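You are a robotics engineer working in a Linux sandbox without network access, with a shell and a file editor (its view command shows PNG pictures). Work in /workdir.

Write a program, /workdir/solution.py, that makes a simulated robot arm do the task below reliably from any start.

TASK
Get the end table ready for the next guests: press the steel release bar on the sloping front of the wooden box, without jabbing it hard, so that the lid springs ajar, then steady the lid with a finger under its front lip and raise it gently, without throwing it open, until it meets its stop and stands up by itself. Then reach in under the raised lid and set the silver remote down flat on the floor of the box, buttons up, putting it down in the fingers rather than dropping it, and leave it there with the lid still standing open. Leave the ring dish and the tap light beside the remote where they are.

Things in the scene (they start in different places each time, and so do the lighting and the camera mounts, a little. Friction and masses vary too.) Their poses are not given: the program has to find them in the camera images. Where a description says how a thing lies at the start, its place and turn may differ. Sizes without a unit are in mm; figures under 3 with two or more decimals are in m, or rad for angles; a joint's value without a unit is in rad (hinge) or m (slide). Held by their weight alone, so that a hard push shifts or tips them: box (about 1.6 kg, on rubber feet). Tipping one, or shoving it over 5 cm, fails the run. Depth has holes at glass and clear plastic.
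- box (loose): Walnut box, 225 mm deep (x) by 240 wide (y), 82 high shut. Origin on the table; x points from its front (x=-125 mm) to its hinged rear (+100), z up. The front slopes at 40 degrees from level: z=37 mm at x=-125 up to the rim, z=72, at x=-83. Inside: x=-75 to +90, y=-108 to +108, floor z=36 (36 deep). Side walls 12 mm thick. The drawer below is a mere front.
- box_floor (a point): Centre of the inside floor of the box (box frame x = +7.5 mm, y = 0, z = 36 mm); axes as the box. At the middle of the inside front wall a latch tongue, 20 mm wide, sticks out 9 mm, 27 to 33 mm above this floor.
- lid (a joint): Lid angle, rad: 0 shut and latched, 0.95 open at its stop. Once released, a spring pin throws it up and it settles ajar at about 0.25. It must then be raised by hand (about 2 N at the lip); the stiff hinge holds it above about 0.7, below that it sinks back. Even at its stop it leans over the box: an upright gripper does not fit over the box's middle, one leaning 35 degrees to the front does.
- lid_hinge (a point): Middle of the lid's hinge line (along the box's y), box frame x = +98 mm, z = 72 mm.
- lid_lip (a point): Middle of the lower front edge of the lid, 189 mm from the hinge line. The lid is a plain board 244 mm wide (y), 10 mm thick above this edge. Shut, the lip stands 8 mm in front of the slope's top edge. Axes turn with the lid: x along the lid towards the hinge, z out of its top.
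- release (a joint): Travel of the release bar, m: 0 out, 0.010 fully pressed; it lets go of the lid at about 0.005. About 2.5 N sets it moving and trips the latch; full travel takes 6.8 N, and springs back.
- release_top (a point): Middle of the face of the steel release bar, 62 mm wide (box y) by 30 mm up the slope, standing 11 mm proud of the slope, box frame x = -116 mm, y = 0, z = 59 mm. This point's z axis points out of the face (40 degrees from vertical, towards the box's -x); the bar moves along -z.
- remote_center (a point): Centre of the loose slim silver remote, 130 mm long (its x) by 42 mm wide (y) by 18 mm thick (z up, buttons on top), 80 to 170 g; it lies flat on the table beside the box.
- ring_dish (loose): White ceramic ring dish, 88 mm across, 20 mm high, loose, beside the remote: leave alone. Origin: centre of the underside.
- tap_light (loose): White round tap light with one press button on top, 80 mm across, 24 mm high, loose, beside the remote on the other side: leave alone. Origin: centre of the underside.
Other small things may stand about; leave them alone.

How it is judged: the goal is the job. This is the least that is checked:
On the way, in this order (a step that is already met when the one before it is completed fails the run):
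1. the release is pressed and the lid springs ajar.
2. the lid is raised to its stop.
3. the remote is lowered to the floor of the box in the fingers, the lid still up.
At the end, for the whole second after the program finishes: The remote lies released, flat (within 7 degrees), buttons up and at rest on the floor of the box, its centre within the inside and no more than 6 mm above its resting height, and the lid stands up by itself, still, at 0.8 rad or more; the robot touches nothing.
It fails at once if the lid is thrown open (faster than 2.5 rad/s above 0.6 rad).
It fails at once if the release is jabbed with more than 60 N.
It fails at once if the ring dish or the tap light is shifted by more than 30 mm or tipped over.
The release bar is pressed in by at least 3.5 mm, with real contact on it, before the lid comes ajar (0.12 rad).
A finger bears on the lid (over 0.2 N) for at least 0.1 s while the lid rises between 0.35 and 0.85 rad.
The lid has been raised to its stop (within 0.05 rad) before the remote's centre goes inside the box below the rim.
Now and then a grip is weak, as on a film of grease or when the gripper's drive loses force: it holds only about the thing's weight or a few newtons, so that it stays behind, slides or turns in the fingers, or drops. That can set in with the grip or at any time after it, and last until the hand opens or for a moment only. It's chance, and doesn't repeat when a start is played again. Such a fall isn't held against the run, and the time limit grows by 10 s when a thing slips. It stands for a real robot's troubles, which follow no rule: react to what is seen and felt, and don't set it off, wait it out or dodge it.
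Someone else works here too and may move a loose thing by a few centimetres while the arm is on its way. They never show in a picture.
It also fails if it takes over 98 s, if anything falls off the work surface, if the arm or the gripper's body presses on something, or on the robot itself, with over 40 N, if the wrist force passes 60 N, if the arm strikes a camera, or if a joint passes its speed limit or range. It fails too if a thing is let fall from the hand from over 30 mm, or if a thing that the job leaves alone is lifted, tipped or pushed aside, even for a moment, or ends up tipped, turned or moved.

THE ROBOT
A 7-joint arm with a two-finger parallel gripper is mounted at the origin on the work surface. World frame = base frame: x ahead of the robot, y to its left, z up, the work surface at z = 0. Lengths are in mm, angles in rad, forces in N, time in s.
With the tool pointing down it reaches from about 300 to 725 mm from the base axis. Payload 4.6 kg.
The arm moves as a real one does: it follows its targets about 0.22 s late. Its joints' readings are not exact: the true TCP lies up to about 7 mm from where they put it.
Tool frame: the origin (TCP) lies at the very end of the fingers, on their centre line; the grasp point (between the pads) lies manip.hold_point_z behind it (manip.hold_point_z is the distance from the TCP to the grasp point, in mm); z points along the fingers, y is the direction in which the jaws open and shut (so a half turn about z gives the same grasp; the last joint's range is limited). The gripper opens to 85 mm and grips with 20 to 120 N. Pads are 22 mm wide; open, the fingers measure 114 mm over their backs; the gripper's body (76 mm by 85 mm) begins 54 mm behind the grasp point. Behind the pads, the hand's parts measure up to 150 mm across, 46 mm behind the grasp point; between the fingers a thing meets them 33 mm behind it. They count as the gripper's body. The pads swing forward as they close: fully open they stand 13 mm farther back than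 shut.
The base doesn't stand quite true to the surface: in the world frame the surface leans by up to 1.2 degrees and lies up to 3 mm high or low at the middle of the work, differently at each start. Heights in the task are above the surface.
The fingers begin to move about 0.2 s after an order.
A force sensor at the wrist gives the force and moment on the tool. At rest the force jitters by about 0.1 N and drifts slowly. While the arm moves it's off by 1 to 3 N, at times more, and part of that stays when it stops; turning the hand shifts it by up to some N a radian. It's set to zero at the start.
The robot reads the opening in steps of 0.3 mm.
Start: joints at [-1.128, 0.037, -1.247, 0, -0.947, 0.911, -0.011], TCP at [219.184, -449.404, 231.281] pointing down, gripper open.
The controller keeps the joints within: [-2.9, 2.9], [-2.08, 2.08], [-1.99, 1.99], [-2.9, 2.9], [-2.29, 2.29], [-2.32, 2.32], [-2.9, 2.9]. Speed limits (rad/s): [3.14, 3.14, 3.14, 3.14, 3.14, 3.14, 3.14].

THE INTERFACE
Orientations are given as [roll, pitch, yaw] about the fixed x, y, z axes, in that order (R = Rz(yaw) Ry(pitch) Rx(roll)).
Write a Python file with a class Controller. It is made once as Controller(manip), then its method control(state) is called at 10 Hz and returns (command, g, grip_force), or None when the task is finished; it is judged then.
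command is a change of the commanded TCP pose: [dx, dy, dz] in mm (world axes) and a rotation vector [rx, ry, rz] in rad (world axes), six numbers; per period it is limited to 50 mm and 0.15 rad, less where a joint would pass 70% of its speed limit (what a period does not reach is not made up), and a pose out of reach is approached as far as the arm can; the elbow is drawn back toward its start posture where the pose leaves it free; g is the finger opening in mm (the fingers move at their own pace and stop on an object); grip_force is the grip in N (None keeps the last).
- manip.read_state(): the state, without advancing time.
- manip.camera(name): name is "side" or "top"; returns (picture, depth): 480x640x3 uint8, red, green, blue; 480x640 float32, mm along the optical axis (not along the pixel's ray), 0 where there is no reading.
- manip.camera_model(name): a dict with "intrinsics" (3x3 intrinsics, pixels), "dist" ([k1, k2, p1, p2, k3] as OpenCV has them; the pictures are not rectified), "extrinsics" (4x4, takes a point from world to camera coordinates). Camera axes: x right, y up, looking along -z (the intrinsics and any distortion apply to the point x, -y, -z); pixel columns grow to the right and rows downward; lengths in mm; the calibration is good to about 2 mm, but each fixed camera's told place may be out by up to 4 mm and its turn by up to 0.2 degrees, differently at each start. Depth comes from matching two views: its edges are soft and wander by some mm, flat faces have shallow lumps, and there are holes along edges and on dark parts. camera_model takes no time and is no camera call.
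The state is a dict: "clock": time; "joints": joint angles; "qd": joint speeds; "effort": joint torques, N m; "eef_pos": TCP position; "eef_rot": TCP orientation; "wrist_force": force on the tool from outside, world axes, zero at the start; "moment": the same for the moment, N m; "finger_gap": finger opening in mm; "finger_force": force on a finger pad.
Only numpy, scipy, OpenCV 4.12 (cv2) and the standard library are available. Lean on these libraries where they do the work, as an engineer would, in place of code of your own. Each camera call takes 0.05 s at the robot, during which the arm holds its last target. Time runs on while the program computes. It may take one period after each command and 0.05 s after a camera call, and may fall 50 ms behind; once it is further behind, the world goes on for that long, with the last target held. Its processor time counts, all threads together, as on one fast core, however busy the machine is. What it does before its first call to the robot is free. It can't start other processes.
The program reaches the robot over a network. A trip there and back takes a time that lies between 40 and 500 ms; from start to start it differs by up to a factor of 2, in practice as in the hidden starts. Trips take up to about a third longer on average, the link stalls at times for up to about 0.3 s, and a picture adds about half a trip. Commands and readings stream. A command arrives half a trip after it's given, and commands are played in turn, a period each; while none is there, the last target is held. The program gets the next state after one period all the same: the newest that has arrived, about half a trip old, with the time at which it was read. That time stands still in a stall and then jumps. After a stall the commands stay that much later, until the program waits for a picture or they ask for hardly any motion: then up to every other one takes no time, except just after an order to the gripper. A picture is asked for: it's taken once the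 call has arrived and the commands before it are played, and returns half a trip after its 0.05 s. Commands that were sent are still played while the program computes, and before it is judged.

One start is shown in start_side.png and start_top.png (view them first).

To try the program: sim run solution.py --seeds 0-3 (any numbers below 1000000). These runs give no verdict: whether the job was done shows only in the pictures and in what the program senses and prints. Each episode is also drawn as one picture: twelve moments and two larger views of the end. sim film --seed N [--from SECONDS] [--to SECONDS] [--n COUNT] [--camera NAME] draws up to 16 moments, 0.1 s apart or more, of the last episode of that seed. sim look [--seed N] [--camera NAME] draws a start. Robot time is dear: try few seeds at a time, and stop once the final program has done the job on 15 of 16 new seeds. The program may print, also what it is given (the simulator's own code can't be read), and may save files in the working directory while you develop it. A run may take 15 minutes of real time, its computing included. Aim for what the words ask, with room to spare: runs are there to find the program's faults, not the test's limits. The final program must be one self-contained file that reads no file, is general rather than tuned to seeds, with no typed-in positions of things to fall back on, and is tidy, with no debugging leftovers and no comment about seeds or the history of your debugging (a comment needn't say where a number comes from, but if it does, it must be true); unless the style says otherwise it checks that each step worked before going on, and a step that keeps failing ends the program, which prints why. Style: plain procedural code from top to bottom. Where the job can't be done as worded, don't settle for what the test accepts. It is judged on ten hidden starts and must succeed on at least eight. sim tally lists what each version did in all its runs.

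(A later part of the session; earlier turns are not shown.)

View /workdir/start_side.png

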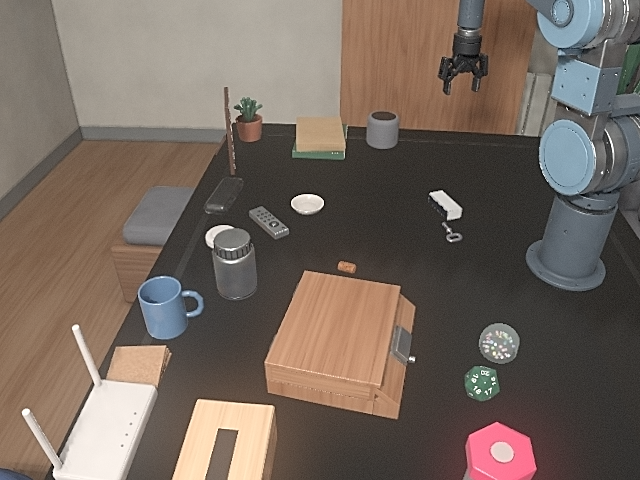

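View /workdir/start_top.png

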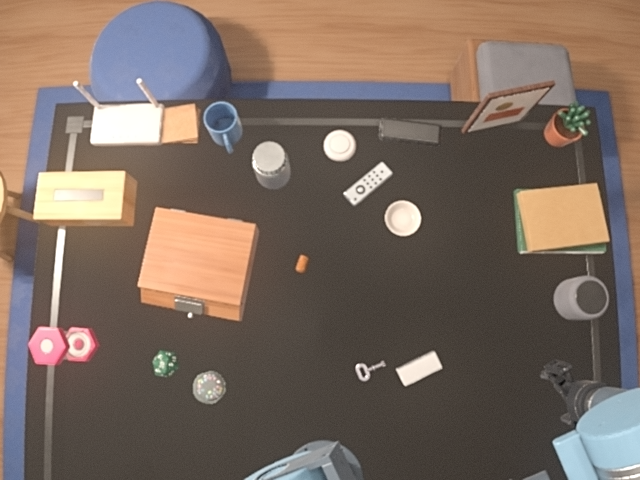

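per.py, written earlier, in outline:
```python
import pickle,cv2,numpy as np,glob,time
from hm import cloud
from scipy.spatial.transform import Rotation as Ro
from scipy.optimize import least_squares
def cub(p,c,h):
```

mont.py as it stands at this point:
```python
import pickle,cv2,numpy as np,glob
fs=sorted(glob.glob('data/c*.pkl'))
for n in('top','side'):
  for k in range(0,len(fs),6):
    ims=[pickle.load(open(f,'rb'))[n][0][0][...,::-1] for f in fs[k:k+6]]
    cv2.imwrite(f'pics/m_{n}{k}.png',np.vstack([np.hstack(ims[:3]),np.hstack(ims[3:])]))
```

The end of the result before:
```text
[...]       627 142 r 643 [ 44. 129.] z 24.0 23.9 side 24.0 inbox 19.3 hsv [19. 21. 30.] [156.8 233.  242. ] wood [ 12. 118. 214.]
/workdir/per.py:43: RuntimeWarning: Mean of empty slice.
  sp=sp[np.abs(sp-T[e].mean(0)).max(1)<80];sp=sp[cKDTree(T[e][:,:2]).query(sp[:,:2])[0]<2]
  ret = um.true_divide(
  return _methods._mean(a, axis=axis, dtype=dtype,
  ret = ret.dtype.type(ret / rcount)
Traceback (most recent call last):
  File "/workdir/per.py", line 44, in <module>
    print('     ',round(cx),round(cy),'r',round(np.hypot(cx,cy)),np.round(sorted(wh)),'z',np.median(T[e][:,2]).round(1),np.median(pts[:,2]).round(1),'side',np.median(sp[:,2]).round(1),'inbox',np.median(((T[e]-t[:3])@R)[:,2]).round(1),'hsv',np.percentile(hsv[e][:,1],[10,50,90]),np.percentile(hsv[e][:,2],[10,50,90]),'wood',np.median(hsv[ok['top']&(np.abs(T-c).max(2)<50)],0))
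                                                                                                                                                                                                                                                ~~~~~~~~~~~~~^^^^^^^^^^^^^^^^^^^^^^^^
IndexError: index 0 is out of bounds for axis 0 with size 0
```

```bash
cd /workdir; cat > vb.py <<'E'
from per import *
rows=[]
for k,x in((2,[536.8,245.7,-5.8,.14,.49,-9.75]),(5,[509.1,-290.6,-13.3,1.07,.38,-4.32]),(1,[569.7,-195.9,-5.9,.49,.53,9.98])):
    d=pickle.load(open('data/c%03d.pkl'%k,'rb'));x=np.array(x);R=Ro.from_euler('xyz',x[3:],degrees=True).as_matrix()
    ims=[np.full((620,620,3),255,np.uint8) for _ in range(3)]
    for im,(i,j) in zip(ims,((0,2),(1,2),(0,1))):
      for n,c in(('top',(0,0,255)),('side',(255,0,0))):
        L=(cloud(d[n][0][1],d[n+'_m'])[d[n][0][1]>0]-x[:3])@R;L=L[np.abs(L).max(1)<140]
        im[(310-2.2*L[:,j]).astype(int),(310+2.2*L[:,i]).astype(int)]=c
      g=np.zeros((620,620,3));v,u=np.mgrid[:620,:620];g[...,i]=(u-310)/2.2;g[...,j]=(310-v)/2.2
      if j==1:g[...,2]=75
      im[np.abs(boxsdf(g.reshape(-1,3),0)).reshape(620,620)<.3]=(0,160,0)
    rows.append(np.hstack(ims))
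cv2.imwrite('pics/b.png',np.vstack(rows))
E
python3 vb.py
```

View /workdir/pics/b.png

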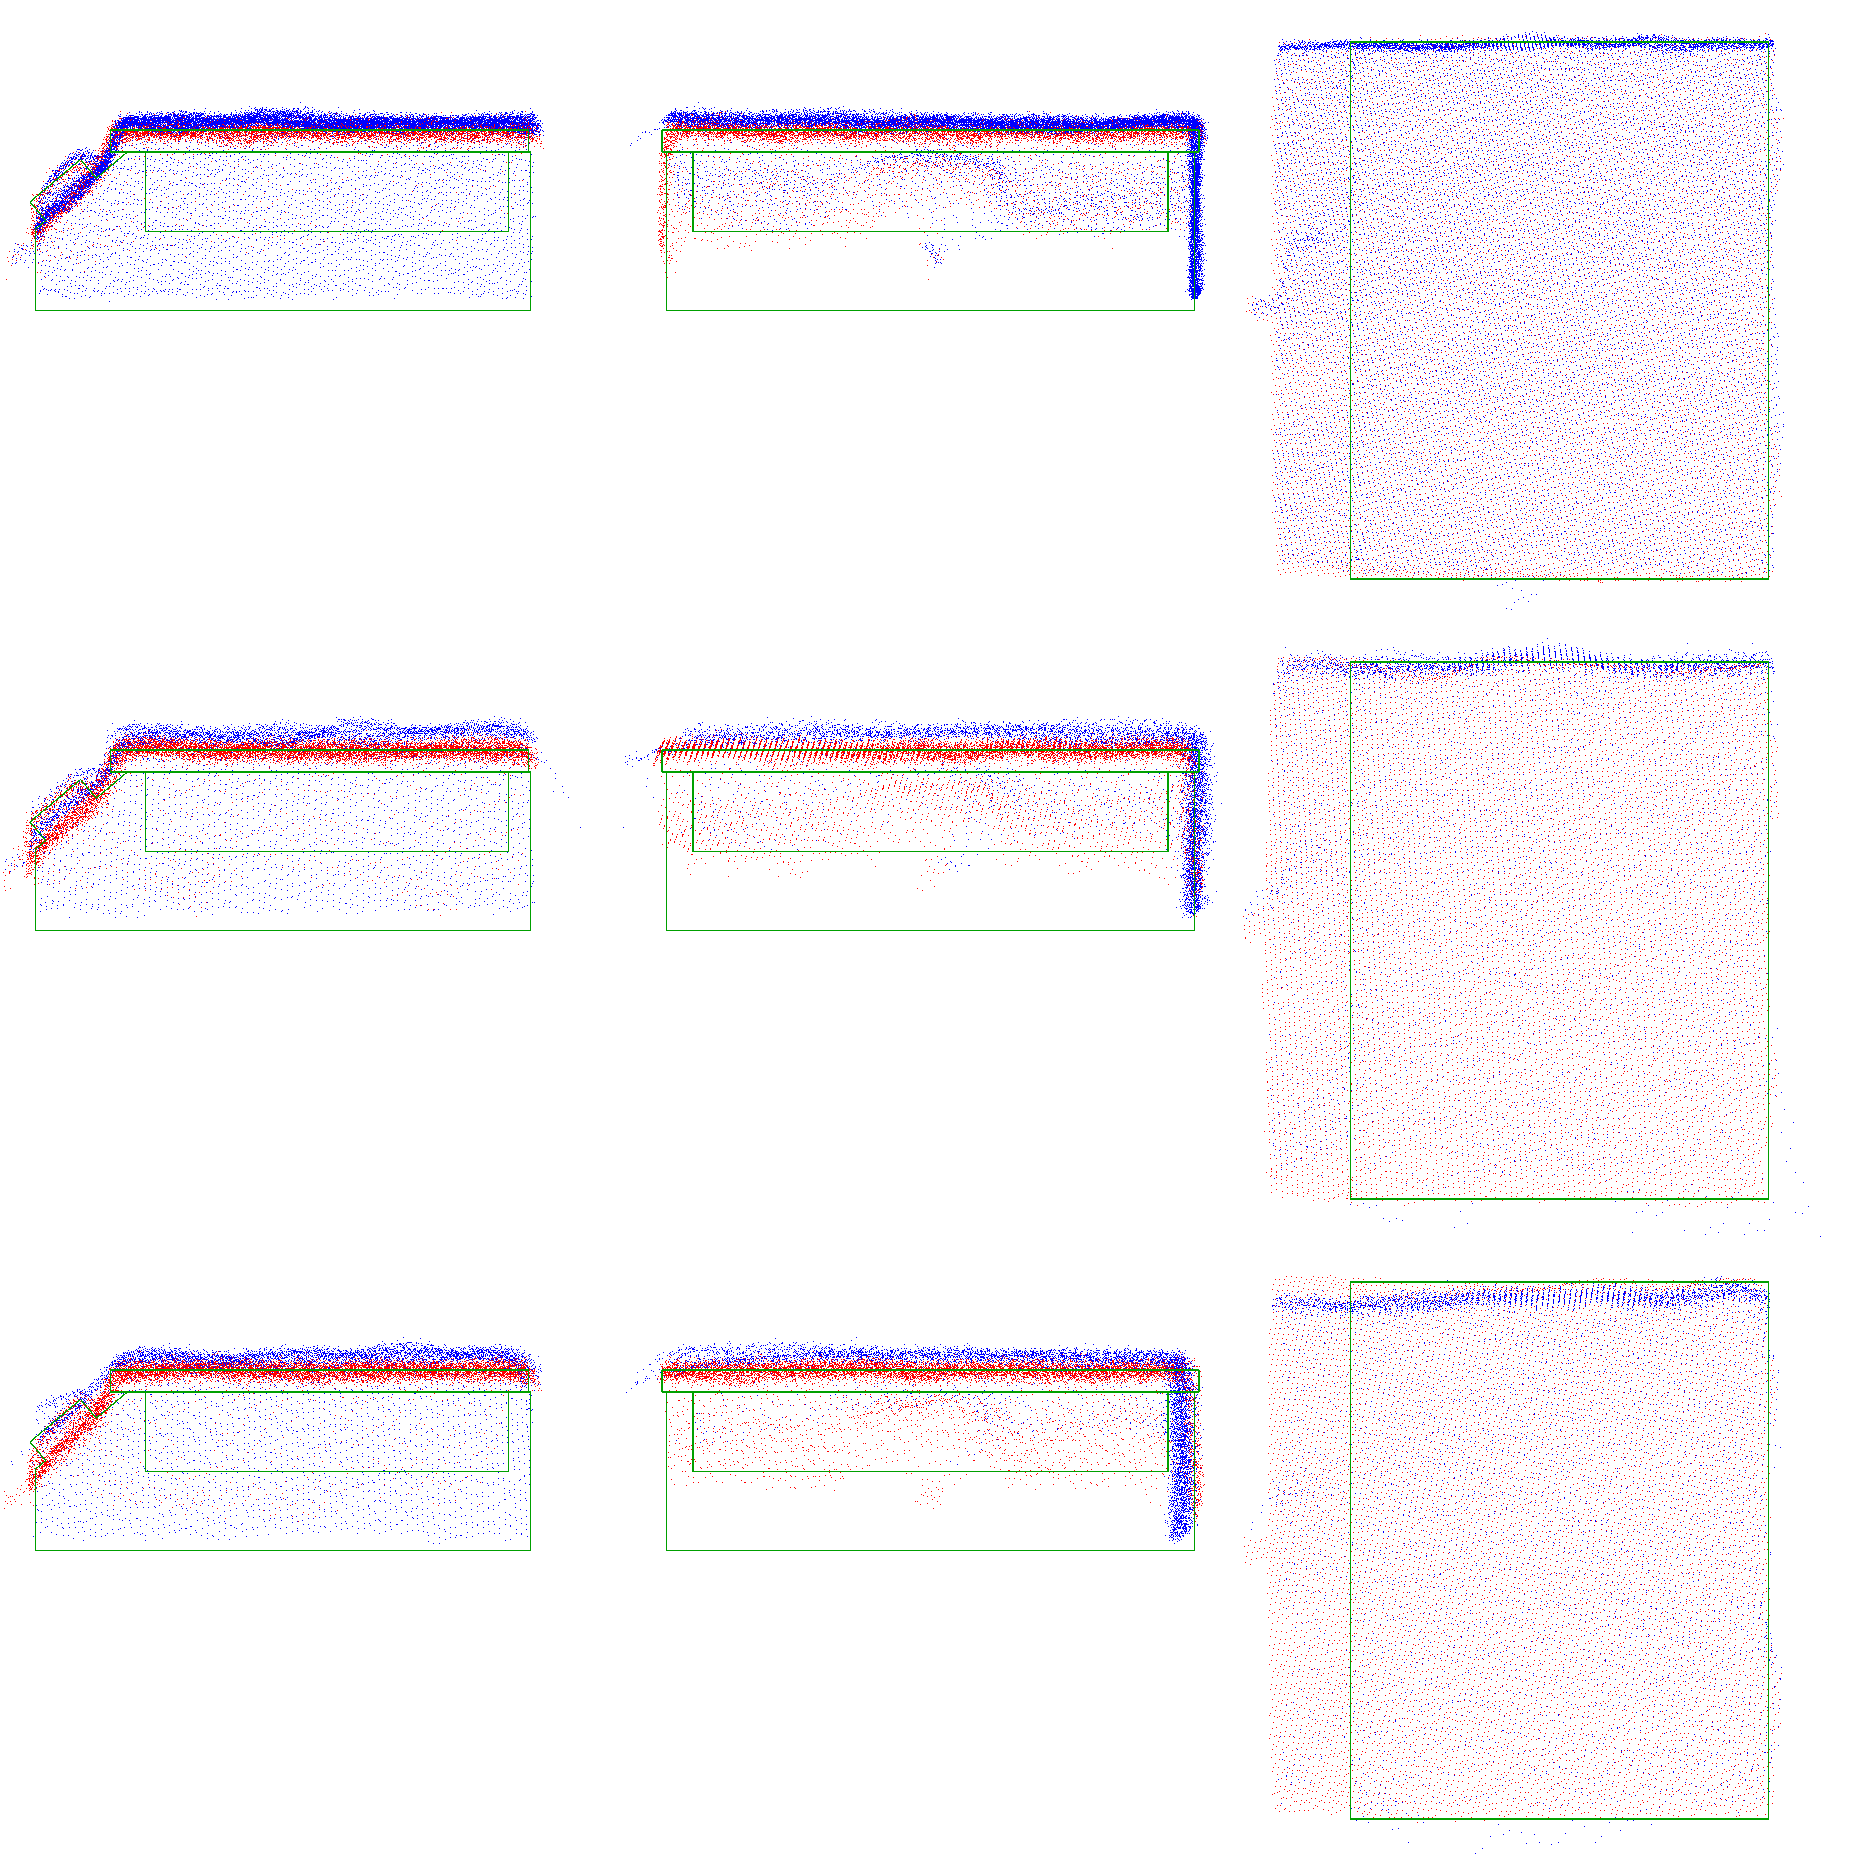

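```bash
cd /workdir; cat > solution.py <<'E'
"""Open the walnut box and lay the silver remote in it.

Poses are 4x4 matrices, in mm and rad, in the world as the top camera sees it.
The side camera is registered to that frame on the box, and the arm by fitting
a model of its hand to the pictures.  The job is one generator, `job`, which
yields a command every control period.
"""
from types import SimpleNamespace

import cv2
import numpy as np
from numpy.linalg import inv, norm
from scipy.optimize import least_squares
from scipy.spatial import cKDTree
from scipy.spatial.transform import Rotation, Slerp

PERIOD = 0.1
ATTEMPTS = 3

# The arm: joint axes, the link after each joint, joint ranges.
AXES = np.array([[0, 0, 1], [0, 1, 0], [0, -1, 0], [0, 0, 1], [0, -1, 0], [0, 1, 0], [0, 0, 1.0]])
LINKS = np.array([[0, 0, 295.3], [0, 0, 277.4], [0, 12.9, 395.8], [0, -7.2, 0],
                  [0, 0, 139.3], [0, 0, 367.8], [0, 0, 0]])
USABLE_RANGE = np.array([2.8, 2.0, 1.97, 2.8, 2.2, 2.25, 2.8])
JOINT_SPEED = 1.5
PAD_HALF_WIDTH = 11.0

# The box, in its own frame.
SLOPE = np.radians(40)
HINGE = (98, 0, 72)
RELEASE = (-116, 0, 59)
LID_LENGTH = 189.0
LID_STOP = 0.95
FLOOR = 36.0
RIM = 72.0
REST_X = 12.0           # midway between the latch tongue and the rear wall

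# The remote and how it is held.
REMOTE_HALF = np.array([65, 21, 9.0])
CARRY_LEAN = np.radians(37)
GRIP_FORCE = 25.0
OPEN_GAP = 70.0

WOOD_SATURATION = 72


class Failed(Exception):
    """A step could not be done; the message says why."""


def report(rig, text):
    print(f"{rig.state['clock']:5.1f} s  {text}")


# ---------------------------------------------------------------- geometry

def frame(x=0.0, y=0.0, z=0.0, roll=0.0, pitch=0.0, yaw=0.0):
    pose = np.eye(4)
    pose[:3, :3] = Rotation.from_euler("xyz", [roll, pitch, yaw]).as_matrix()
    pose[:3, 3] = x, y, z
    return pose


def leaning(x, y, z, lean):
    """Tool pose pointing down and towards +x, `lean` from upright, jaws along y."""
    return frame(x, y, z, roll=np.pi, pitch=-lean)


def local(pose, points):
    return (points - pose[:3, 3]) @ pose[:3, :3]


def difference(a, b):
    """Shift and rotation vector, in world axes, that take pose b to pose a."""
    return np.r_[a[:3, 3] - b[:3, 3], Rotation.from_matrix(a[:3, :3] @ b[:3, :3].T).as_rotvec()]


def heading(pose):
    return np.arctan2(pose[1, 0], pose[0, 0])


def block_distance(points, blocks, eye):
    """Distance of each point to the nearest face turned to the eye, of blocks (pose, half size)."""
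    best = np.full(len(points), np.inf)
    for pose, half in blocks:
        p, e = local(pose, points), local(pose, eye)
        beyond = np.maximum(np.abs(p) - half, 0) ** 2
        squared = beyond.sum(1, keepdims=True) - beyond + (p - np.sign(e) * half) ** 2
        best = np.minimum(best, squared[:, np.abs(e) > half].min(1, initial=np.inf))
    return np.sqrt(np.maximum(best, 0))


def segment_distance(points, a, b):
    along = np.clip((points - a) @ (b - a) / max((b - a) @ (b - a), 1e-9), 0, 1)
    return norm(points - a - along[:, None] * (b - a), axis=1)


# ------------------------------------------------------------------ models

BOX_BODY = [(frame(-12.5, 0, 18), (112.5, 120, 18)),
            (frame(8.5, 114, 54), (91.5, 6, 18)),
            (frame(8.5, -114, 54), (91.5, 6, 18)),
            (frame(95, 0, 54), (5, 120, 18)),
            (frame(-79, 0, 54), (4, 120, 18)),
            (frame(-104, 0, 54.5, pitch=-SLOPE) @ frame(z=-8), (27.3, 120, 8))]


def lid_frame(angle):
    """The lid's lip in the box frame: x towards the hinge, z out of the lid's top."""
    return frame(*HINGE, pitch=angle) @ frame(-LID_LENGTH)


def box_blocks(angle):
    return BOX_BODY + [(lid_frame(angle) @ frame(95.5, 0, 5), (95.5, 122, 5))]


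def hand_blocks(gap):
    """Palm, finger links and pads in the tool frame."""
    reach = gap / 2 - 5.5
    swing = np.arccos(reach / 57.5) - np.arccos(37 / 57.5)
    tip = np.sqrt(57.5 ** 2 - reach ** 2) - 57.2
    knuckle = (30.6 + 31.7 * np.cos(swing - 0.12), -108 + 31.7 * np.sin(swing - 0.12))
    elbow = (gap / 2 + 22, tip - 52)
    links = [((30.6, -108), knuckle, 9, 5), (knuckle, elbow, 9, 5),
             (elbow, (gap / 2 + 8, tip - 38), 9, 5), ((13, -102), (gap / 2 + 7.5, tip - 45), 14, 5),
             ((gap / 2 + 4, tip - 38), (gap / 2 + 4, tip), PAD_HALF_WIDTH, 4)]
    blocks = [(frame(z=-108), (15, 37, 17))]
    for (y0, z0), (y1, z1), half_width, half_thickness in links:
        link = frame(0, (y0 + y1) / 2, (z0 + z1) / 2, roll=np.arctan2(z1 - z0, y1 - y0))
        half = (half_width, np.hypot(y1 - y0, z1 - z0) / 2, half_thickness)
        blocks += [(link, half), (frame(yaw=np.pi) @ link, half)]
    return blocks


def hand_distance(points, blocks, eye):
    """Distance to the hand's blocks, its round body and the wrist tube, all in the tool frame."""
    radius, z = norm(points[:, :2], axis=1), points[:, 2]
    best = block_distance(points, blocks, eye)
    for r0, r1, z0, z1 in ((37, 37, -170, -123), (30, 37, -170, -170), (30, 30, -300, -170)):
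        best = np.minimum(best, np.hypot(radius - np.clip(radius, r0, r1), z - np.clip(z, z0, z1)))
    return best


def kinematics(joints):
    """Tool pose, Jacobian (m, rad) and joint positions."""
    turn, tip, origins, axes = np.eye(3), np.zeros(3), [], []
    for axis, link, step in zip(AXES, LINKS, Rotation.from_rotvec(AXES * joints[:, None]).as_matrix()):
        origins.append(tip)
        axes.append(turn @ axis)
        turn = turn @ step
        tip = tip + turn @ link
    pose = np.eye(4)
    pose[:3, :3], pose[:3, 3] = turn * [-1, -1, 1], tip
    origins, axes = np.array(origins), np.array(axes)
    return pose, np.vstack([np.cross(axes, tip - origins).T / 1000, axes.T]), origins


def solve_joints(joints, target, posture):
    """Nearby joints for a tool pose, drawn towards a posture; None if out of reach."""
    for pull in (0.15, 0, 0, 0, 0, 0):
        pose, jacobian, _ = kinematics(joints)
        error = difference(target, pose) / [1000, 1000, 1000, 1, 1, 1]
        if not pull and norm(error) < 1e-3:
            return joints
        drift, free = pull * (posture - joints), np.ones(7, bool)
        for _ in range(2):
            change = drift + np.linalg.lstsq(jacobian * free, error - jacobian @ drift, rcond=1e-3)[0]
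            allowed = np.clip(joints + change, -USABLE_RANGE, USABLE_RANGE) - joints
            free &= np.abs(joints + change) <= USABLE_RANGE
            drift = np.where(free, drift, allowed)
        joints = joints + allowed
    return None


# ------------------------------------------------------------------ motion

def tool_pose(rig):
    """Where the tool really is."""
    return frame(*(rig.state["eef_pos"] + rig.arm_offset), *rig.state["eef_rot"])


def commanded(rig):
    return frame(*rig.arm_offset) @ rig.target


def send(rig, pose):
    """One period towards a pose."""
    target = frame(*-rig.arm_offset) @ pose
    change, rig.target = difference(target, rig.target), target
    yield change, rig.gap, GRIP_FORCE


def wait(rig, seconds):
    """Hold still until the readings' own clock has run on by `seconds`."""
    end = rig.state["clock"] + seconds
    while rig.state["clock"] < end:
        yield from send(rig, commanded(rig))


def between(poses, stations, at):
    """Interpolate poses given at increasing stations."""
    poses, result = np.array(poses), np.tile(np.eye(4), (len(at), 1, 1))
    at = np.clip(at, stations[0], stations[-1])
    result[:, :3, :3] = Slerp(stations, Rotation.from_matrix(poses[:, :3, :3]))(at).as_matrix()
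    result[:, :3, 3] = np.transpose([np.interp(at, stations, poses[:, i, 3]) for i in range(3)])
    return result


def plan(rig, waypoints, speed=250.0):
    """Closely spaced poses through the waypoints, with their times and joints; None if out of reach."""
    poses, times, joints = [commanded(rig)], [0.0], [rig.state["joints"]]
    for waypoint in waypoints:
        way = difference(waypoint, poses[-1])
        count = int(max(norm(way[:3]) / 25, norm(way[3:]) / 0.1)) + 1
        duration = max(norm(way[:3]) / speed, norm(way[3:]) / 0.9, 1e-3) / count
        for pose in between([poses[-1], waypoint], [0, count], np.arange(1, count + 1)):
            solution = solve_joints(joints[-1], frame(*-rig.arm_offset) @ pose, rig.posture)
            if solution is None:
                return None
            times.append(times[-1] + max(duration, np.abs(solution - joints[-1]).max() / JOINT_SPEED))
            poses.append(pose)
            joints.append(solution)
    return SimpleNamespace(poses=poses, times=times, joints=joints)


def settle(rig):
    """Wait for the arm to catch up; False if it comes to rest somewhere else."""
    deadline = rig.state["clock"] + 1.6
    while rig.state["clock"] < deadline:
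        error = difference(commanded(rig), tool_pose(rig))
        if norm(error[:3]) < 1.0 and norm(error[3:]) < 0.006:
            return True
        yield from send(rig, commanded(rig))
    return False


def move(rig, waypoints, speed=250.0, stop_if=None):
    """Go through the waypoints and come to rest; False if `stop_if` cut the move short."""
    for _ in range(2):
        path = plan(rig, waypoints, speed)
        if path is None:
            raise Failed("a pose on the way is out of the arm's reach")
        steps = int(path.times[-1] / PERIOD) + 1
        pace = np.convolve(np.ones(steps), np.ones(4))
        for pose in between(path.poses, path.times, path.times[-1] * np.cumsum(pace) / pace.sum()):
            if stop_if and stop_if():
                yield from settle(rig)
                return False
            yield from send(rig, pose)
        if (yield from settle(rig)):
            return True
        # The controller drops what it cannot do in a period: go on from where the arm is.
        report(rig, f"arm is off its target by {difference(commanded(rig), tool_pose(rig)).round(2)}")
        rig.target = frame(*rig.state["eef_pos"], *rig.state["eef_rot"])
        waypoints, speed = waypoints[-1:], 60.0
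    raise Failed("the arm does not reach its target")


def creep(rig, direction, distance, speed, force):
    """Feel ahead; on meeting `force`, stay where it was met and return True."""
    start, rest, sent = commanded(rig), rig.state["wrist_force"], 0.0
    origin = tool_pose(rig)[:3, 3]
    deadline = rig.state["clock"] + 1.5 * distance / speed + 2
    while rig.state["clock"] < deadline:
        done = (tool_pose(rig)[:3, 3] - origin) @ direction
        if (rest - rig.state["wrist_force"]) @ direction > force:
            yield from send(rig, frame(*direction * done) @ start)
            return True
        if done > distance - 0.4:
            break
        # The command never runs far ahead of the readings, whatever the link does.
        sent = max(sent, min(sent + speed * PERIOD, done + 0.5 * speed, distance))
        yield from send(rig, frame(*direction * sent) @ start)
    return False


def first_reachable(rig, options, waypoints):
    for option in options:
        if plan(rig, waypoints(option)):
            return option
    raise Failed("the box is out of the arm's reach")


# ------------------------------------------------------------------ vision

def camera_rays(model):
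    """The camera's place, and for each pixel the ray per mm of depth, in world axes."""
    pixels = np.stack(np.meshgrid(np.arange(640.0), np.arange(480.0)), -1).reshape(-1, 1, 2)
    x, y = cv2.undistortPoints(pixels, np.array(model["intrinsics"]), np.array(model["dist"])).reshape(-1, 2).T
    pose = inv(model["extrinsics"])
    return pose[:3, 3], (np.c_[x, -y, -np.ones_like(x)] @ pose[:3, :3].T).reshape(480, 640, 3)


def look(rig, names=("top", "side")):
    views = {}
    for name in names:
        picture, depth = rig.manip.camera(name)
        eye, rays = rig.cameras[name]
        _, saturation, value = cv2.split(cv2.cvtColor(picture, cv2.COLOR_RGB2HSV))
        seen, coloured = depth > 0, saturation > WOOD_SATURATION
        views[name] = SimpleNamespace(eye=eye, rays=rays, depth=depth, value=value, seen=seen,
                                      points=eye + rays * depth[..., None],
                                      wood=seen & coloured & (value > 45),
                                      silver=seen & ~coloured & (value > 85))
    return views


def around(view, mask, centre, radius):
    """The masked points of a view that lie near a place."""
    points = view.points[mask]
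    return points[np.einsum("ij,ij->i", points - centre, points - centre) < radius ** 2]


def thinned(points, count):
    return points[np.random.default_rng(0).permutation(len(points))[:count]]


def fit(distances, clouds, start, spread, gates, extra=None):
    """Robust fit of a model to point clouds, gating the points ever more tightly.

    `distances(x, clouds)` gives one array per cloud; `spread` is how far each parameter
    may plausibly lie from `start`.  Returns the parameters and the number of points that agree.
    """
    x = start = np.array(start, float)
    for gate in gates:
        near = [cloud[d < gate] for cloud, d in zip(clouds, distances(x, clouds))]

        def residuals(x):
            return np.concatenate([*distances(x, near), 3 * (x - start) / spread, extra(x) if extra else []])

        x = least_squares(residuals, x, loss="soft_l1", f_scale=3, x_scale=spread,
                          ftol=1e-3, max_nfev=12).x
    return x, sum((d < 6).sum() for d in distances(x, clouds))


def find_box(rig, views):
    """Find the shut box, and register the side camera on it."""
    top, side = views["top"], views["side"]
    level = top.wood & (np.abs(top.points[..., 2] - 82) < 22)
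    count, labels, stats, _ = cv2.connectedComponentsWithStats(
        cv2.erode(level.astype(np.uint8), np.ones((3, 3))))
    patches = [top.points[labels == i] for i in range(1, count) if stats[i, cv2.CC_STAT_AREA] > 2000]
    outlines = [cv2.minAreaRect(patch[:, :2].astype(np.float32)) for patch in patches]
    misfits = [norm(np.sort(size) - (200, 244)) for _, size, _ in outlines]
    if not patches or min(misfits) > 50:
        raise Failed("the box is not in sight")
    (x, y), _, angle = outlines[np.argmin(misfits)]
    z = np.median(patches[np.argmin(misfits)][:, 2]) - 82
    clouds = [thinned(around(v, v.wood, (x, y, 50), 190), 1200) for v in (top, side)]
    blocks = box_blocks(0)

    def distances(p, clouds):
        box = frame(*p[:6])
        return [block_distance(local(box, cloud + shift), blocks, local(box, view.eye))
                for cloud, view, shift in zip(clouds, (top, side), (0, p[6:]))]

    starts = [np.array([x, y, z, 0, 0, np.radians(angle + turn), 0, 0, 0]) for turn in (0, 90, 180, 270)]
    start = min(starts, key=lambda p: np.minimum(np.concatenate(distances(p, clouds)), 25).sum())
    p, agree = fit(distances, clouds, start, [20, 20, 20, 0.01, 0.01, 0.2, 8, 8, 8], (25, 10))
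    if agree < 1400:
        raise Failed("what was taken for the box does not have its shape")
    rig.box, rig.lid = frame(*p[:6]), 0.0
    rig.cameras["side"] = (side.eye + p[6:], side.rays)
    report(rig, f"box at {p[:3].round()}, turned {np.degrees(p[5]):.1f} deg")


def track_box(rig, views):
    """Update the box's place and the lid's angle; returns how far the box has moved."""
    clouds = [thinned(around(v, v.wood, (rig.box @ [0, 0, 90, 1])[:3], 230), 800) for v in views.values()]

    def distances(p, clouds):
        box, blocks = rig.box @ frame(p[0], p[1], yaw=p[2]), box_blocks(p[3])
        return [block_distance(local(box, cloud), blocks, local(box, view.eye))
                for cloud, view in zip(clouds, views.values())]

    start = min(([0, 0, 0, angle] for angle in np.arange(0, 1, 0.08)),
                key=lambda p: np.minimum(np.concatenate(distances(p, clouds)), 20).sum())
    p, agree = fit(distances, clouds, start, [20, 20, 0.2, 0.3], (45, 10))
    if agree < 0.5 * sum(map(len, clouds)) or agree < 200:
        raise Failed("lost sight of the box")
    rig.box, rig.lid = rig.box @ frame(p[0], p[1], yaw=p[2]), p[3]
    return norm(p[:2]) + 120 * abs(p[2])


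def track_hand(rig, views):
    """Update the offset between the arm's readings and where its hand is seen."""
    tool, blocks = tool_pose(rig), hand_blocks(rig.state["finger_gap"])
    clouds = [thinned(around(v, v.seen & (v.value < 150), (tool @ [0, 0, -110, 1])[:3], 125), 900)
              for v in views.values()]

    def distances(p, clouds):
        return [hand_distance(local(tool, cloud - p), blocks, local(tool, view.eye))
                for cloud, view in zip(clouds, views.values())]

    shift, agree = fit(distances, clouds, [0, 0, 0], [8, 8, 8], (18, 8))
    if agree > 200:
        rig.arm_offset = rig.arm_offset + shift


def off_the_arm(rig, view, points):
    """Which points belong to neither the hand nor the arm."""
    tool = tool_pose(rig)
    free = hand_distance(local(tool, points), hand_blocks(rig.state["finger_gap"]), local(tool, view.eye)) > 5
    spine = [np.zeros(3), *kinematics(rig.state["joints"])[2][1:6], (tool @ [0, 0, -215, 1])[:3]]
    for a, b in zip(spine, spine[1:]):
        free &= segment_distance(points, a, b) > 110
    return free


def fit_remote(rig, views, guess, spread):
    """Refine the remote's pose on its silver points and on the empty space around it."""
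    centre, clouds, clear_rays = guess[:3, 3], [], []
    for view in views.values():
        cloud = around(view, view.silver, centre, 100)
        bar = block_distance(local(rig.box @ frame(*RELEASE, pitch=-SLOPE), cloud),
                             [(frame(z=-5), (15, 31, 5))], np.array([-500, 0, 500])) < 7
        clouds.append(thinned(cloud[off_the_arm(rig, view, cloud) & ~bar], 900))
        depth = (centre - view.eye) @ guess[:3, 2] / (view.rays @ guess[:3, 2])
        nearby = np.abs(local(guess, view.eye + view.rays * depth[..., None])[..., :2]) < (90, 40)
        hiding = cv2.dilate((view.seen & (view.depth < depth - 35)).astype(np.uint8), np.ones((9, 9)))
        solid = cv2.morphologyEx((view.seen & ~view.wood).astype(np.uint8), cv2.MORPH_CLOSE, np.ones((5, 5)))
        clear_rays.append(view.rays[nearby.all(-1) & (hiding == 0) & (solid == 0) & (~view.seen | (view.depth > depth))])

    def distances(p, clouds):
        return [block_distance(cloud, [(guess @ frame(*p), REMOTE_HALF)], view.eye)
                for cloud, view in zip(clouds, views.values())]

    def covered(p):
        face, depths = guess @ frame(*p) @ frame(z=REMOTE_HALF[2]), []
        for view, rays in zip(views.values(), clear_rays):
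            eye, rays = local(face, view.eye), rays @ face[:3, :3]
            hits = eye[:2] - rays[:, :2] * eye[2] / rays[:, 2:]
            depths.append(np.maximum((REMOTE_HALF[:2] - np.abs(hits)).min(1), 0))
        return np.concatenate(depths)

    p, agree = fit(distances, clouds, np.zeros(6), spread, (22, 8), covered)
    return guess @ frame(*p), agree


def search_remote(rig, views, near=None):
    """Find the resting remote by its outline from above: anywhere, or `near` a place."""
    top, cell = views["top"], 4.0
    points = top.points[top.silver]
    height = local(rig.box, points)[:, 2]
    points = points[(height > 0) & (height < 100) & (norm(points[:, :2], axis=1) < 850)]
    points = points[off_the_arm(rig, top, points)]
    xs, ys = np.arange(200, 850, cell), np.arange(-600, 600, cell)
    image = (np.histogram2d(points[:, 0], points[:, 1], [xs, ys])[0] > 0).astype(np.float32)
    x, y = np.meshgrid(xs[:-1] + cell / 2, ys[:-1] + cell / 2, indexing="ij")
    far = 0 if near is None else np.maximum(np.hypot(x - near[0], y - near[1]) - 60, 0) / 300
    offsets = np.stack(np.meshgrid(*[np.arange(-22, 23) * cell] * 2, [0], indexing="ij"), -1)[:, :, 0]
    best = (-np.inf,)
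    for yaw in np.radians(np.arange(0, 180, 6)):
        outside = (np.abs(local(frame(yaw=yaw), offsets)) - REMOTE_HALF)[..., :2].max(-1)
        body, border = outside < 0, (outside > 3) & (outside < 14)
        score = cv2.filter2D(image, -1, (body / body.sum() - border / border.sum()).astype(np.float32)) - far
        i = np.unravel_index(score.argmax(), score.shape)
        best = max(best, (score[i], x[i], y[i], yaw))
    score, x, y, yaw = best
    if score < 0.3:
        raise Failed("the remote is not in sight")
    on_it = (np.abs(local(frame(x, y, yaw=yaw), points)[:, :2]) < REMOTE_HALF[:2]).all(1)
    guess = frame(x, y, np.median(points[on_it, 2]) - REMOTE_HALF[2], yaw=yaw)
    guess[:3, :3] = rig.box[:3, :3] @ frame(yaw=yaw - heading(rig.box))[:3, :3]
    return fit_remote(rig, {"top": top}, guess, [10, 10, 10, 0.002, 0.002, 0.2])[0]


# ----------------------------------------------------------------- the job

def release_lid(rig):
    """Press the release bar with the shut fingers until the lid springs ajar."""
    def before_bar(lean, distance):
        # A hand more upright than the bar's normal touches with its upper corner: aim lower.
        aim = frame(*RELEASE, pitch=-SLOPE) @ [-25 * (SLOPE - lean), 0, distance, 1]
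        return rig.box @ leaning(*aim[:3], lean)

    rig.gap = 0.0
    lean = first_reachable(rig, np.radians([40, 35, 30, 25, 20]),
                           lambda lean: [frame(z=110) @ before_bar(lean, 30), before_bar(lean, 30), before_bar(lean, -10)])
    yield from move(rig, [frame(z=110) @ before_bar(lean, 30), before_bar(lean, 30)], 300)
    views = look(rig)
    track_box(rig, views)
    track_hand(rig, views)
    for attempt in range(ATTEMPTS):
        inward = -(rig.box @ frame(pitch=-SLOPE))[:3, 2]
        yield from move(rig, [before_bar(lean, 25), before_bar(lean, 8)], 60)
        yield from wait(rig, 0.2)
        if (yield from creep(rig, inward, 18, 8, 1.6)):
            yield from creep(rig, inward, 7 + attempt, 8, 9)
        yield from move(rig, [before_bar(lean, 30)], 80)
        views = look(rig)
        track_box(rig, views)
        track_hand(rig, views)
        report(rig, f"pressed the release, lid at {rig.lid:.2f} rad")
        if rig.lid > 0.12:
            return
    raise Failed("the lid does not spring ajar when the release is pressed")


def raise_lid(rig):
    """Carry the lid's lip on the fingers up to the stop."""
    def under_lip(angle, lean, below=0.0, depth=22.0):
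        finger = leaning(*lid_frame(angle)[:3, 3], lean) @ frame(-PAD_HALF_WIDTH - below, 0, depth)
        # Once the lid is steeper than the finger, it rests on the fingertip instead.
        excess = max(-22.0 * np.cos(lean + angle), 0)
        return rig.box @ frame(*-excess * lid_frame(angle)[:3, 2]) @ finger

    def way_up(lean):
        start = min(rig.lid, 0.8)
        return [under_lip(start, lean, 9, -12), under_lip(start, lean, 9),
                *[under_lip(angle, lean) for angle in np.linspace(start, 0.86, 12)]]

    for _ in range(ATTEMPTS):
        lean = first_reachable(rig, np.radians([50, 45, 40, 35, 30]), way_up)
        waypoints = way_up(lean)
        yield from move(rig, waypoints[:2], 90)
        yield from move(rig, waypoints[2:], 50)
        track_box(rig, look(rig))
        report(rig, f"lid on the finger at {rig.lid:.3f} rad, lean {np.degrees(lean):.0f}")
        if rig.lid > 0.7:
            upward = (rig.box @ lid_frame(0.9))[:3, 2]
            felt = yield from creep(rig, upward, (LID_STOP - rig.lid) * (LID_LENGTH - 22) + 3, 6, 3.0)
            report(rig, f"felt {felt}")
        here = commanded(rig)
        yield from move(rig, [here @ frame(-10), here @ frame(-14, 0, -60)], 100)
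        track_box(rig, look(rig))
        report(rig, f"lid stands at {rig.lid:.3f} rad")
        if rig.lid > LID_STOP - 0.03:
            return
    raise Failed("the lid does not stay up at its stop")


GRASP = leaning(7, 0, 0, CARRY_LEAN)    # in the remote's frame; the pads end 4 mm above its underside


def choose_grasp(rig, views, remote):
    """The remote's pose, turned end for end if that suits the leaning hand better."""
    top = views["top"]
    things = thinned(around(top, top.seen, remote[:3, 3], 450), 12000)
    things = things[off_the_arm(rig, top, things) & (np.abs(local(remote, things)) > REMOTE_HALF + 8).any(1)]
    tree, outward, options = cKDTree(things), remote[:2, 3] / norm(remote[:2, 3]), []
    for pose in (remote, remote @ frame(yaw=np.pi)):
        grasp = pose @ GRASP
        path = plan(rig, [frame(z=200) @ grasp, grasp])
        if path:
            spheres = np.array([(0, y, -15, 1, 12) for y in (-40, 40)]
                               + [(0, y, z, 1, 20) for y in (-50, 0, 50) for z in (-60, -95)]
                               + [(0, 0, z, 1, 42) for z in range(-120, -301, -30)] + [(0, 0, -368, 1, 80)])
            room = (tree.query((spheres[:, :4] @ grasp.T)[:, :3])[0] - spheres[:, 4]).min()
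            options.append((min(room, 15) + 5 * pose[:2, 0] @ outward, room, pose))
    if not options or max(room for _, room, _ in options) < 0:
        raise Failed("there is no way to reach the remote with the hand leaning")
    report(rig, f"grasp options {[(round(a), round(b)) for a, b, _ in options]}")
    return max(options, key=lambda option: option[0])[2]


def lost_grip(rig):
    return abs(rig.state["finger_gap"] - 2 * REMOTE_HALF[1]) > 4


def pick_remote(rig):
    views = look(rig, ["top"])
    remote = choose_grasp(rig, views, search_remote(rig, views))
    rig.gap = OPEN_GAP
    hover = remote @ GRASP @ frame(z=-65)
    here = commanded(rig)
    yield from move(rig, [frame(z=270 - here[2, 3]) @ here, frame(z=270 - hover[2, 3]) @ hover, hover], 300)
    views = look(rig, ["top"])
    track_hand(rig, views)
    found = search_remote(rig, views, remote[:3, 3])
    if found[:2, 0] @ remote[:2, 0] < 0:
        found = found @ frame(yaw=np.pi)
    report(rig, f"remote moved {difference(found, remote).round(2)} offset {rig.arm_offset.round(1)}")
    remote = found
    yield from move(rig, [remote @ GRASP @ frame(z=-45), remote @ frame(z=4) @ GRASP], 70)
    yield from wait(rig, 0.2)
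    if (yield from creep(rig, -remote[:3, 2], 4 + rig.probe, 3, 2.5)):
        report(rig, f"touched at {(inv(remote) @ tool_pose(rig))[2, 3]:.1f}")
    yield from move(rig, [remote @ GRASP], 30)
    rig.gap = 0.0
    yield from wait(rig, 1.3)
    report(rig, f"gripped {rig.state['finger_gap']:.1f} {rig.state['finger_force']:.1f}")
    return remote


def place_remote(rig, remote):
    side = np.sign(local(rig.box, remote[:3, 3])[1])
    stage = rig.box @ frame(-85, 0, 112)
    yield from move(rig, [remote @ frame(z=50) @ GRASP], 100)
    yield from move(rig, [rig.box @ frame(-85, side * 200, 112) @ GRASP, stage @ GRASP], 200)
    views = look(rig)
    track_box(rig, views)
    track_hand(rig, views)
    expected = tool_pose(rig) @ inv(GRASP)
    seen, agree = fit_remote(rig, views, expected, [10, 5, 10, 0.01, 0.2, 0.01])
    report(rig, f"in hand {difference(inv(expected) @ seen, np.eye(4)).round(3)} {agree} lid {rig.lid:.3f}")
    hold = inv(seen) @ tool_pose(rig)
    yield from move(rig, [rig.box @ frame(-35, 0, 100, pitch=0.1) @ hold, rig.box @ frame(REST_X - 3, 0, 79, pitch=0.1) @ hold,
                          rig.box @ frame(REST_X, 0, 66, pitch=0.07) @ hold, rig.box @ frame(REST_X, 0, 53) @ hold], 60)
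    yield from wait(rig, 0.2)
    felt = yield from creep(rig, -rig.box[:3, 2], 14, 3, 2.5)
    report(rig, f"set down {felt} {(inv(rig.box) @ tool_pose(rig) @ inv(hold))[:3, 3].round(1)}")
    rig.gap = 62.0
    yield from wait(rig, 1.0)
    here = commanded(rig)
    yield from move(rig, [here @ frame(z=-40), here @ frame(z=-200)], 120)
    views = look(rig)
    track_box(rig, views)
    seen, agree = fit_remote(rig, views, rig.box @ frame(REST_X, 0, 45), [10, 10, 10, 0.2, 0.2, 0.2])
    report(rig, f"final {difference(inv(rig.box) @ seen, np.eye(4)).round(3)} {agree} lid {rig.lid:.3f}")


def job(rig):
    rig.target = frame(*rig.state["eef_pos"], *rig.state["eef_rot"])
    rig.posture = rig.state["joints"]
    find_box(rig, look(rig))
    yield from release_lid(rig)
    yield from raise_lid(rig)
    remote = yield from pick_remote(rig)
    yield from place_remote(rig, remote)


class Controller:
    def __init__(self, manip):
        cameras = {name: camera_rays(manip.camera_model(name)) for name in ("top", "side")}
        self.rig = SimpleNamespace(manip=manip, cameras=cameras, arm_offset=np.zeros(3), probe=0)
        self.steps = job(self.rig)

    def control(self, state):
        self.rig.state = state
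        try:
            return next(self.steps, None)
        except Failed as reason:
            report(self.rig, f"giving up: {reason}")
            return None
E
cat > mkdev.py <<'E'
import sys
s=open('/workdir/solution.py').read()
s+='''

import pickle, os, copy, hashlib
_Base=Controller; _look=look
_pics=[]; _log=[]; _txt=[]
_report=report
def report(rig,text):
    _txt.append((rig.state['clock'],text)); _report(rig,text)
def look(rig,names=("top","side")):
    raw={}
    m=rig.manip
    class M:
        def camera(s,n):
            raw[n]=m.camera(n); return raw[n]
    rig.manip=M(); v=_look(rig,names); rig.manip=m
    _pics.append(dict(raw=raw,rig={k:x for k,x in vars(rig).items() if k not in('manip','cameras')},eyes={n:c[0] for n,c in rig.cameras.items()}))
    return v
class Controller(_Base):
    def __init__(s,m):
        super().__init__(m); s.models={n:m.camera_model(n) for n in('top','side')}
        s.name=hashlib.md5(np.array(s.models['top']['extrinsics']).tobytes()).hexdigest()[:5]
        EXTRA
    def control(s,st):
        try: c=super().control(st)
        except Exception:
            import traceback; print(traceback.format_exc()); c=None
        _log.append((st,s.rig.target.copy(),s.rig.arm_offset.copy()))
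        if c is None or len(_log)%50==0 or norm(st['wrist_force'])>35:
            pickle.dump((_log,_txt),open(f'/workdir/runs/{s.name}.log','wb'))
        if c is None:
            pickle.dump((s.models,_pics),open(f'/workdir/runs/{s.name}.pkl','wb')); print('run',s.name)
        return c
'''.replace('EXTRA',sys.argv[1] if len(sys.argv)>1 else 'pass')
open('/workdir/dev.py','w').write(s)
E
mkdir -p runs; cat > off.py <<'E'
import pickle,glob,time,numpy as np
from solution import *
import solution as S
def mkrig(models,raw,state):
    rig=SimpleNamespace(cameras={n:camera_rays(models[n]) for n in models},arm_offset=np.zeros(3),state=state)
    rig.manip=SimpleNamespace(camera=lambda n:raw[n]);return rig
def load(name):
    models,pics=pickle.load(open(f'runs/{name}.pkl','rb'));cams={n:camera_rays(models[n]) for n in models}
    for p in pics:
        rig=SimpleNamespace(**p['rig']);rig.cameras={n:(p['eyes'][n],cams[n][1]) for n in cams};rig.models=models;rig.raw=p['raw']
        rig.manip=SimpleNamespace(camera=lambda n,p=p:p['raw'][n]);yield rig,look(rig,list(p['raw']))
if __name__=='__main__':
  for f in sorted(glob.glob('data/c*.pkl')):
    d=pickle.load(open(f,'rb'))
    for k in (0,1):
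      rig=mkrig({n:d[n+'_m'] for n in('top','side')},{n:d[n][k] for n in('top','side')},d['state']);e=rig.cameras['side'][0]
      t=time.process_time();v=look(rig);t1=time.process_time();S.report=lambda *a:0;find_box(rig,v);t2=time.process_time();v=look(rig);b=rig.box;m=track_box(rig,v);t3=time.process_time();r=search_remote(rig,v);t4=time.process_time()
      print(f[-7:-4],b[:3,3].round(1),Rotation.from_matrix(b[:3,:3]).as_euler('xyz',True).round(2),round(norm(b[:2,3])),(rig.cameras['side'][0]-e).round(1),round(m,1),round(rig.lid,3),r[:3,3].round(1),np.degrees(heading(r)).round(1),local(b,r[:3,3])[2].round(1),np.diff([t,t1,t2,t3,t4]).round(2))
E
OMP_NUM_THREADS=1 python3 off.py
```

```text
000 [608.4 144.    4.6] [  0.51   0.45 -11.04] 625 [4.1 0.8 3.8] 0.3 -0.001 [ 609.5 -219.4    8.5] 1.7 7.6 [0.07 0.13 0.19 0.44]
000 [608.8 145.1   4.8] [  0.57   0.36 -11.17] 626 [4.3 2.5 3.8] 0.4 -0.001 [ 609.4 -218.8    8.2] 1.4 7.4 [0.07 0.12 0.08 0.42]
001 [ 568.6 -196.2   -6. ] [ 0.2   0.27 11.1 ] 602 [ 1.9  5.9 -6.5] 0.3 -0.001 [642.6 252.7   1.5] 145.9 6.8 [0.05 0.19 0.11 0.45]
001 [ 569.6 -194.9   -6.2] [ 0.19  0.86 10.09] 602 [ 3.1  7.7 -6.6] 0.2 -0.0 [643.2 253.3   1.5] 146.5 8.6 [0.02 0.14 0.06 0.38]
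002 [536.2 245.6  -6. ] [-0.09  0.77 -9.56] 590 [-2.9 -0.2 -3.8] 1.1 -0.001 [ 598.6 -272.     2.1] 136.7 9.2 [0.06 0.27 0.16 0.59]
002 [536.4 245.3  -5.7] [-0.08  0.56 -9.83] 590 [-3.  -0.7 -3.3] 0.6 -0.001 [ 598.1 -271.6    2.1] 136.3 8.6 [0.01 0.22 0.14 0.59]
003 [ 532.4 -180.9   -4.4] [ 0.14 -1.46  1.7 ] 562 [ 4.4 -1.3 -3. ] 0.2 -0.001 [663.8 113.5   7.1] 22.7 7.2 [0.03 0.17 0.07 0.39]
003 [ 532.7 -180.1   -4.1] [-0.08 -1.32  1.85] 562 [ 6.  -0.8 -2.2] 0.6 -0.001 [662.9 113.3   6.9] 22.0 8.1 [0.01 0.13 0.08 0.48]
004 [573.6 210.8   3.9] [ 0.72 -0.32 -9.2 ] 611 [-0.3 -2.5  5.7] 0.2 -0.002 [ 679.2 -152.6   10. ] 131.8 9.5 [0.01 0.13 0.08 0.43]
004 [574.4 210.4   3.9] [ 0.78 -0.14 -9.39] 612 [-0.5 -2.3  5.5] 0.2 -0.001 [ 678.8 -152.8   10.4] 131.3 10.8 [0.02 0.15 0.08 0.43]
005 [ 509.1 -291.4  -13.4] [ 1.1   0.25 -4.15] 587 [-0.3 -1.4 -7.6] 1.0 -0.002 [536.5 152.1   2.9] 87.1 7.7 [0.02 0.16 0.1  0.44]
005 [ 507.9 -291.1  -13.4] [ 0.96  0.2  -4.55] 585 [-5.3 -0.3 -8. ] 0.4 -0.001 [536.8 151.4   3.2] 87.4 9.2 [0.02 0.23 0.54 0.63]
006 [526.5 283.3   2.9] [-0.01  0.41 -2.64] 598 [-4.2 -4.9 -3. ] 0.7 -0.001 [ 597.8 -190.7   11.4] 161.9 9.1 [0.28 0.19 0.13 0.44]
006 [526.6 283.3   2.8] [-0.01  0.6  -2.87] 598 [-3.1 -4.6 -3.3] 0.7 -0.001 [ 596.4 -189.9   11.1] 162.4 9.2 [0.02 0.24 0.15 0.47]
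007 [ 5.527e+02 -2.419e+02  4.000e-01] [ 0.97 -0.34 -6.09] 603 [-3.2 -3.6  0.5] 0.4 -0.0 [629.  142.2  15.3] 140.0 8.0 [0.02 0.13 0.11 0.57]
007 [ 552.1 -241.8    0.6] [ 1.04 -0.37 -6.75] 603 [-3.6 -3.4  1.3] 0.4 -0.0 [629.8 142.4  14.5] 139.6 6.6 [0.06 0.22 0.13 0.59]
008 [459.7 337.4   1.4] [-0.08  0.46  6.8 ] 570 [ 1.2 -0.  -3.8] 1.4 -0.001 [ 590.8 -146.8    9.2] 131.4 7.7 [0.02 0.21 0.12 0.56]
008 [462.5 338.2   1.3] [-0.19  0.62  6.55] 573 [ 3.4  0.7 -3.7] 0.6 -0.001 [ 591.  -146.4    8.7] 131.4 6.5 [0.02 0.18 0.11 0.48]
009 [ 531.9 -202.2    2. ] [-0.15  0.78  6.45] 569 [4.  2.3 8.7] 0.2 -0.001 [693.6 107.5   6.6] 33.8 8.0 [0.03 0.19 0.11 0.58]
009 [ 533.2 -203.4    2.3] [-0.38  0.55  6.78] 571 [5.3 1.5 8.5] 0.1 0.0 [693.5 107.4   6.1] 33.6 7.7 [0.02 0.21 0.26 0.7 ]
010 [593.2 127.6  -1.1] [ -0.51  -0.46 -10.98] 607 [-9.7  3.   3.1] 0.3 -0.001 [ 632.6 -210.4   10.3] 38.0 7.6 [0.09 0.22 0.12 0.59]
010 [593.7 127.6  -0.8] [ -0.56  -0.52 -10.66] 607 [-9.7  3.1  3. ] 0.6 0.0 [ 632.9 -210.4   10.1] 38.3 6.9 [0.02 0.22 0.12 0.59]
011 [546.1 154.8   3.4] [ 0.53  1.04 -8.09] 568 [ 0.6 -6.6 -1.3] 0.3 -0.001 [ 540.8 -293.9    5. ] 55.7 6.8 [0.11 0.24 0.12 0.58]
011 [546.1 155.1   3.5] [ 0.57  0.92 -7.95] 568 [ 0.4 -6.1 -1.2] 0.3 -0.001 [ 540.4 -294.3    5.7] 55.8 7.5 [0.02 0.23 0.11 0.57]
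```

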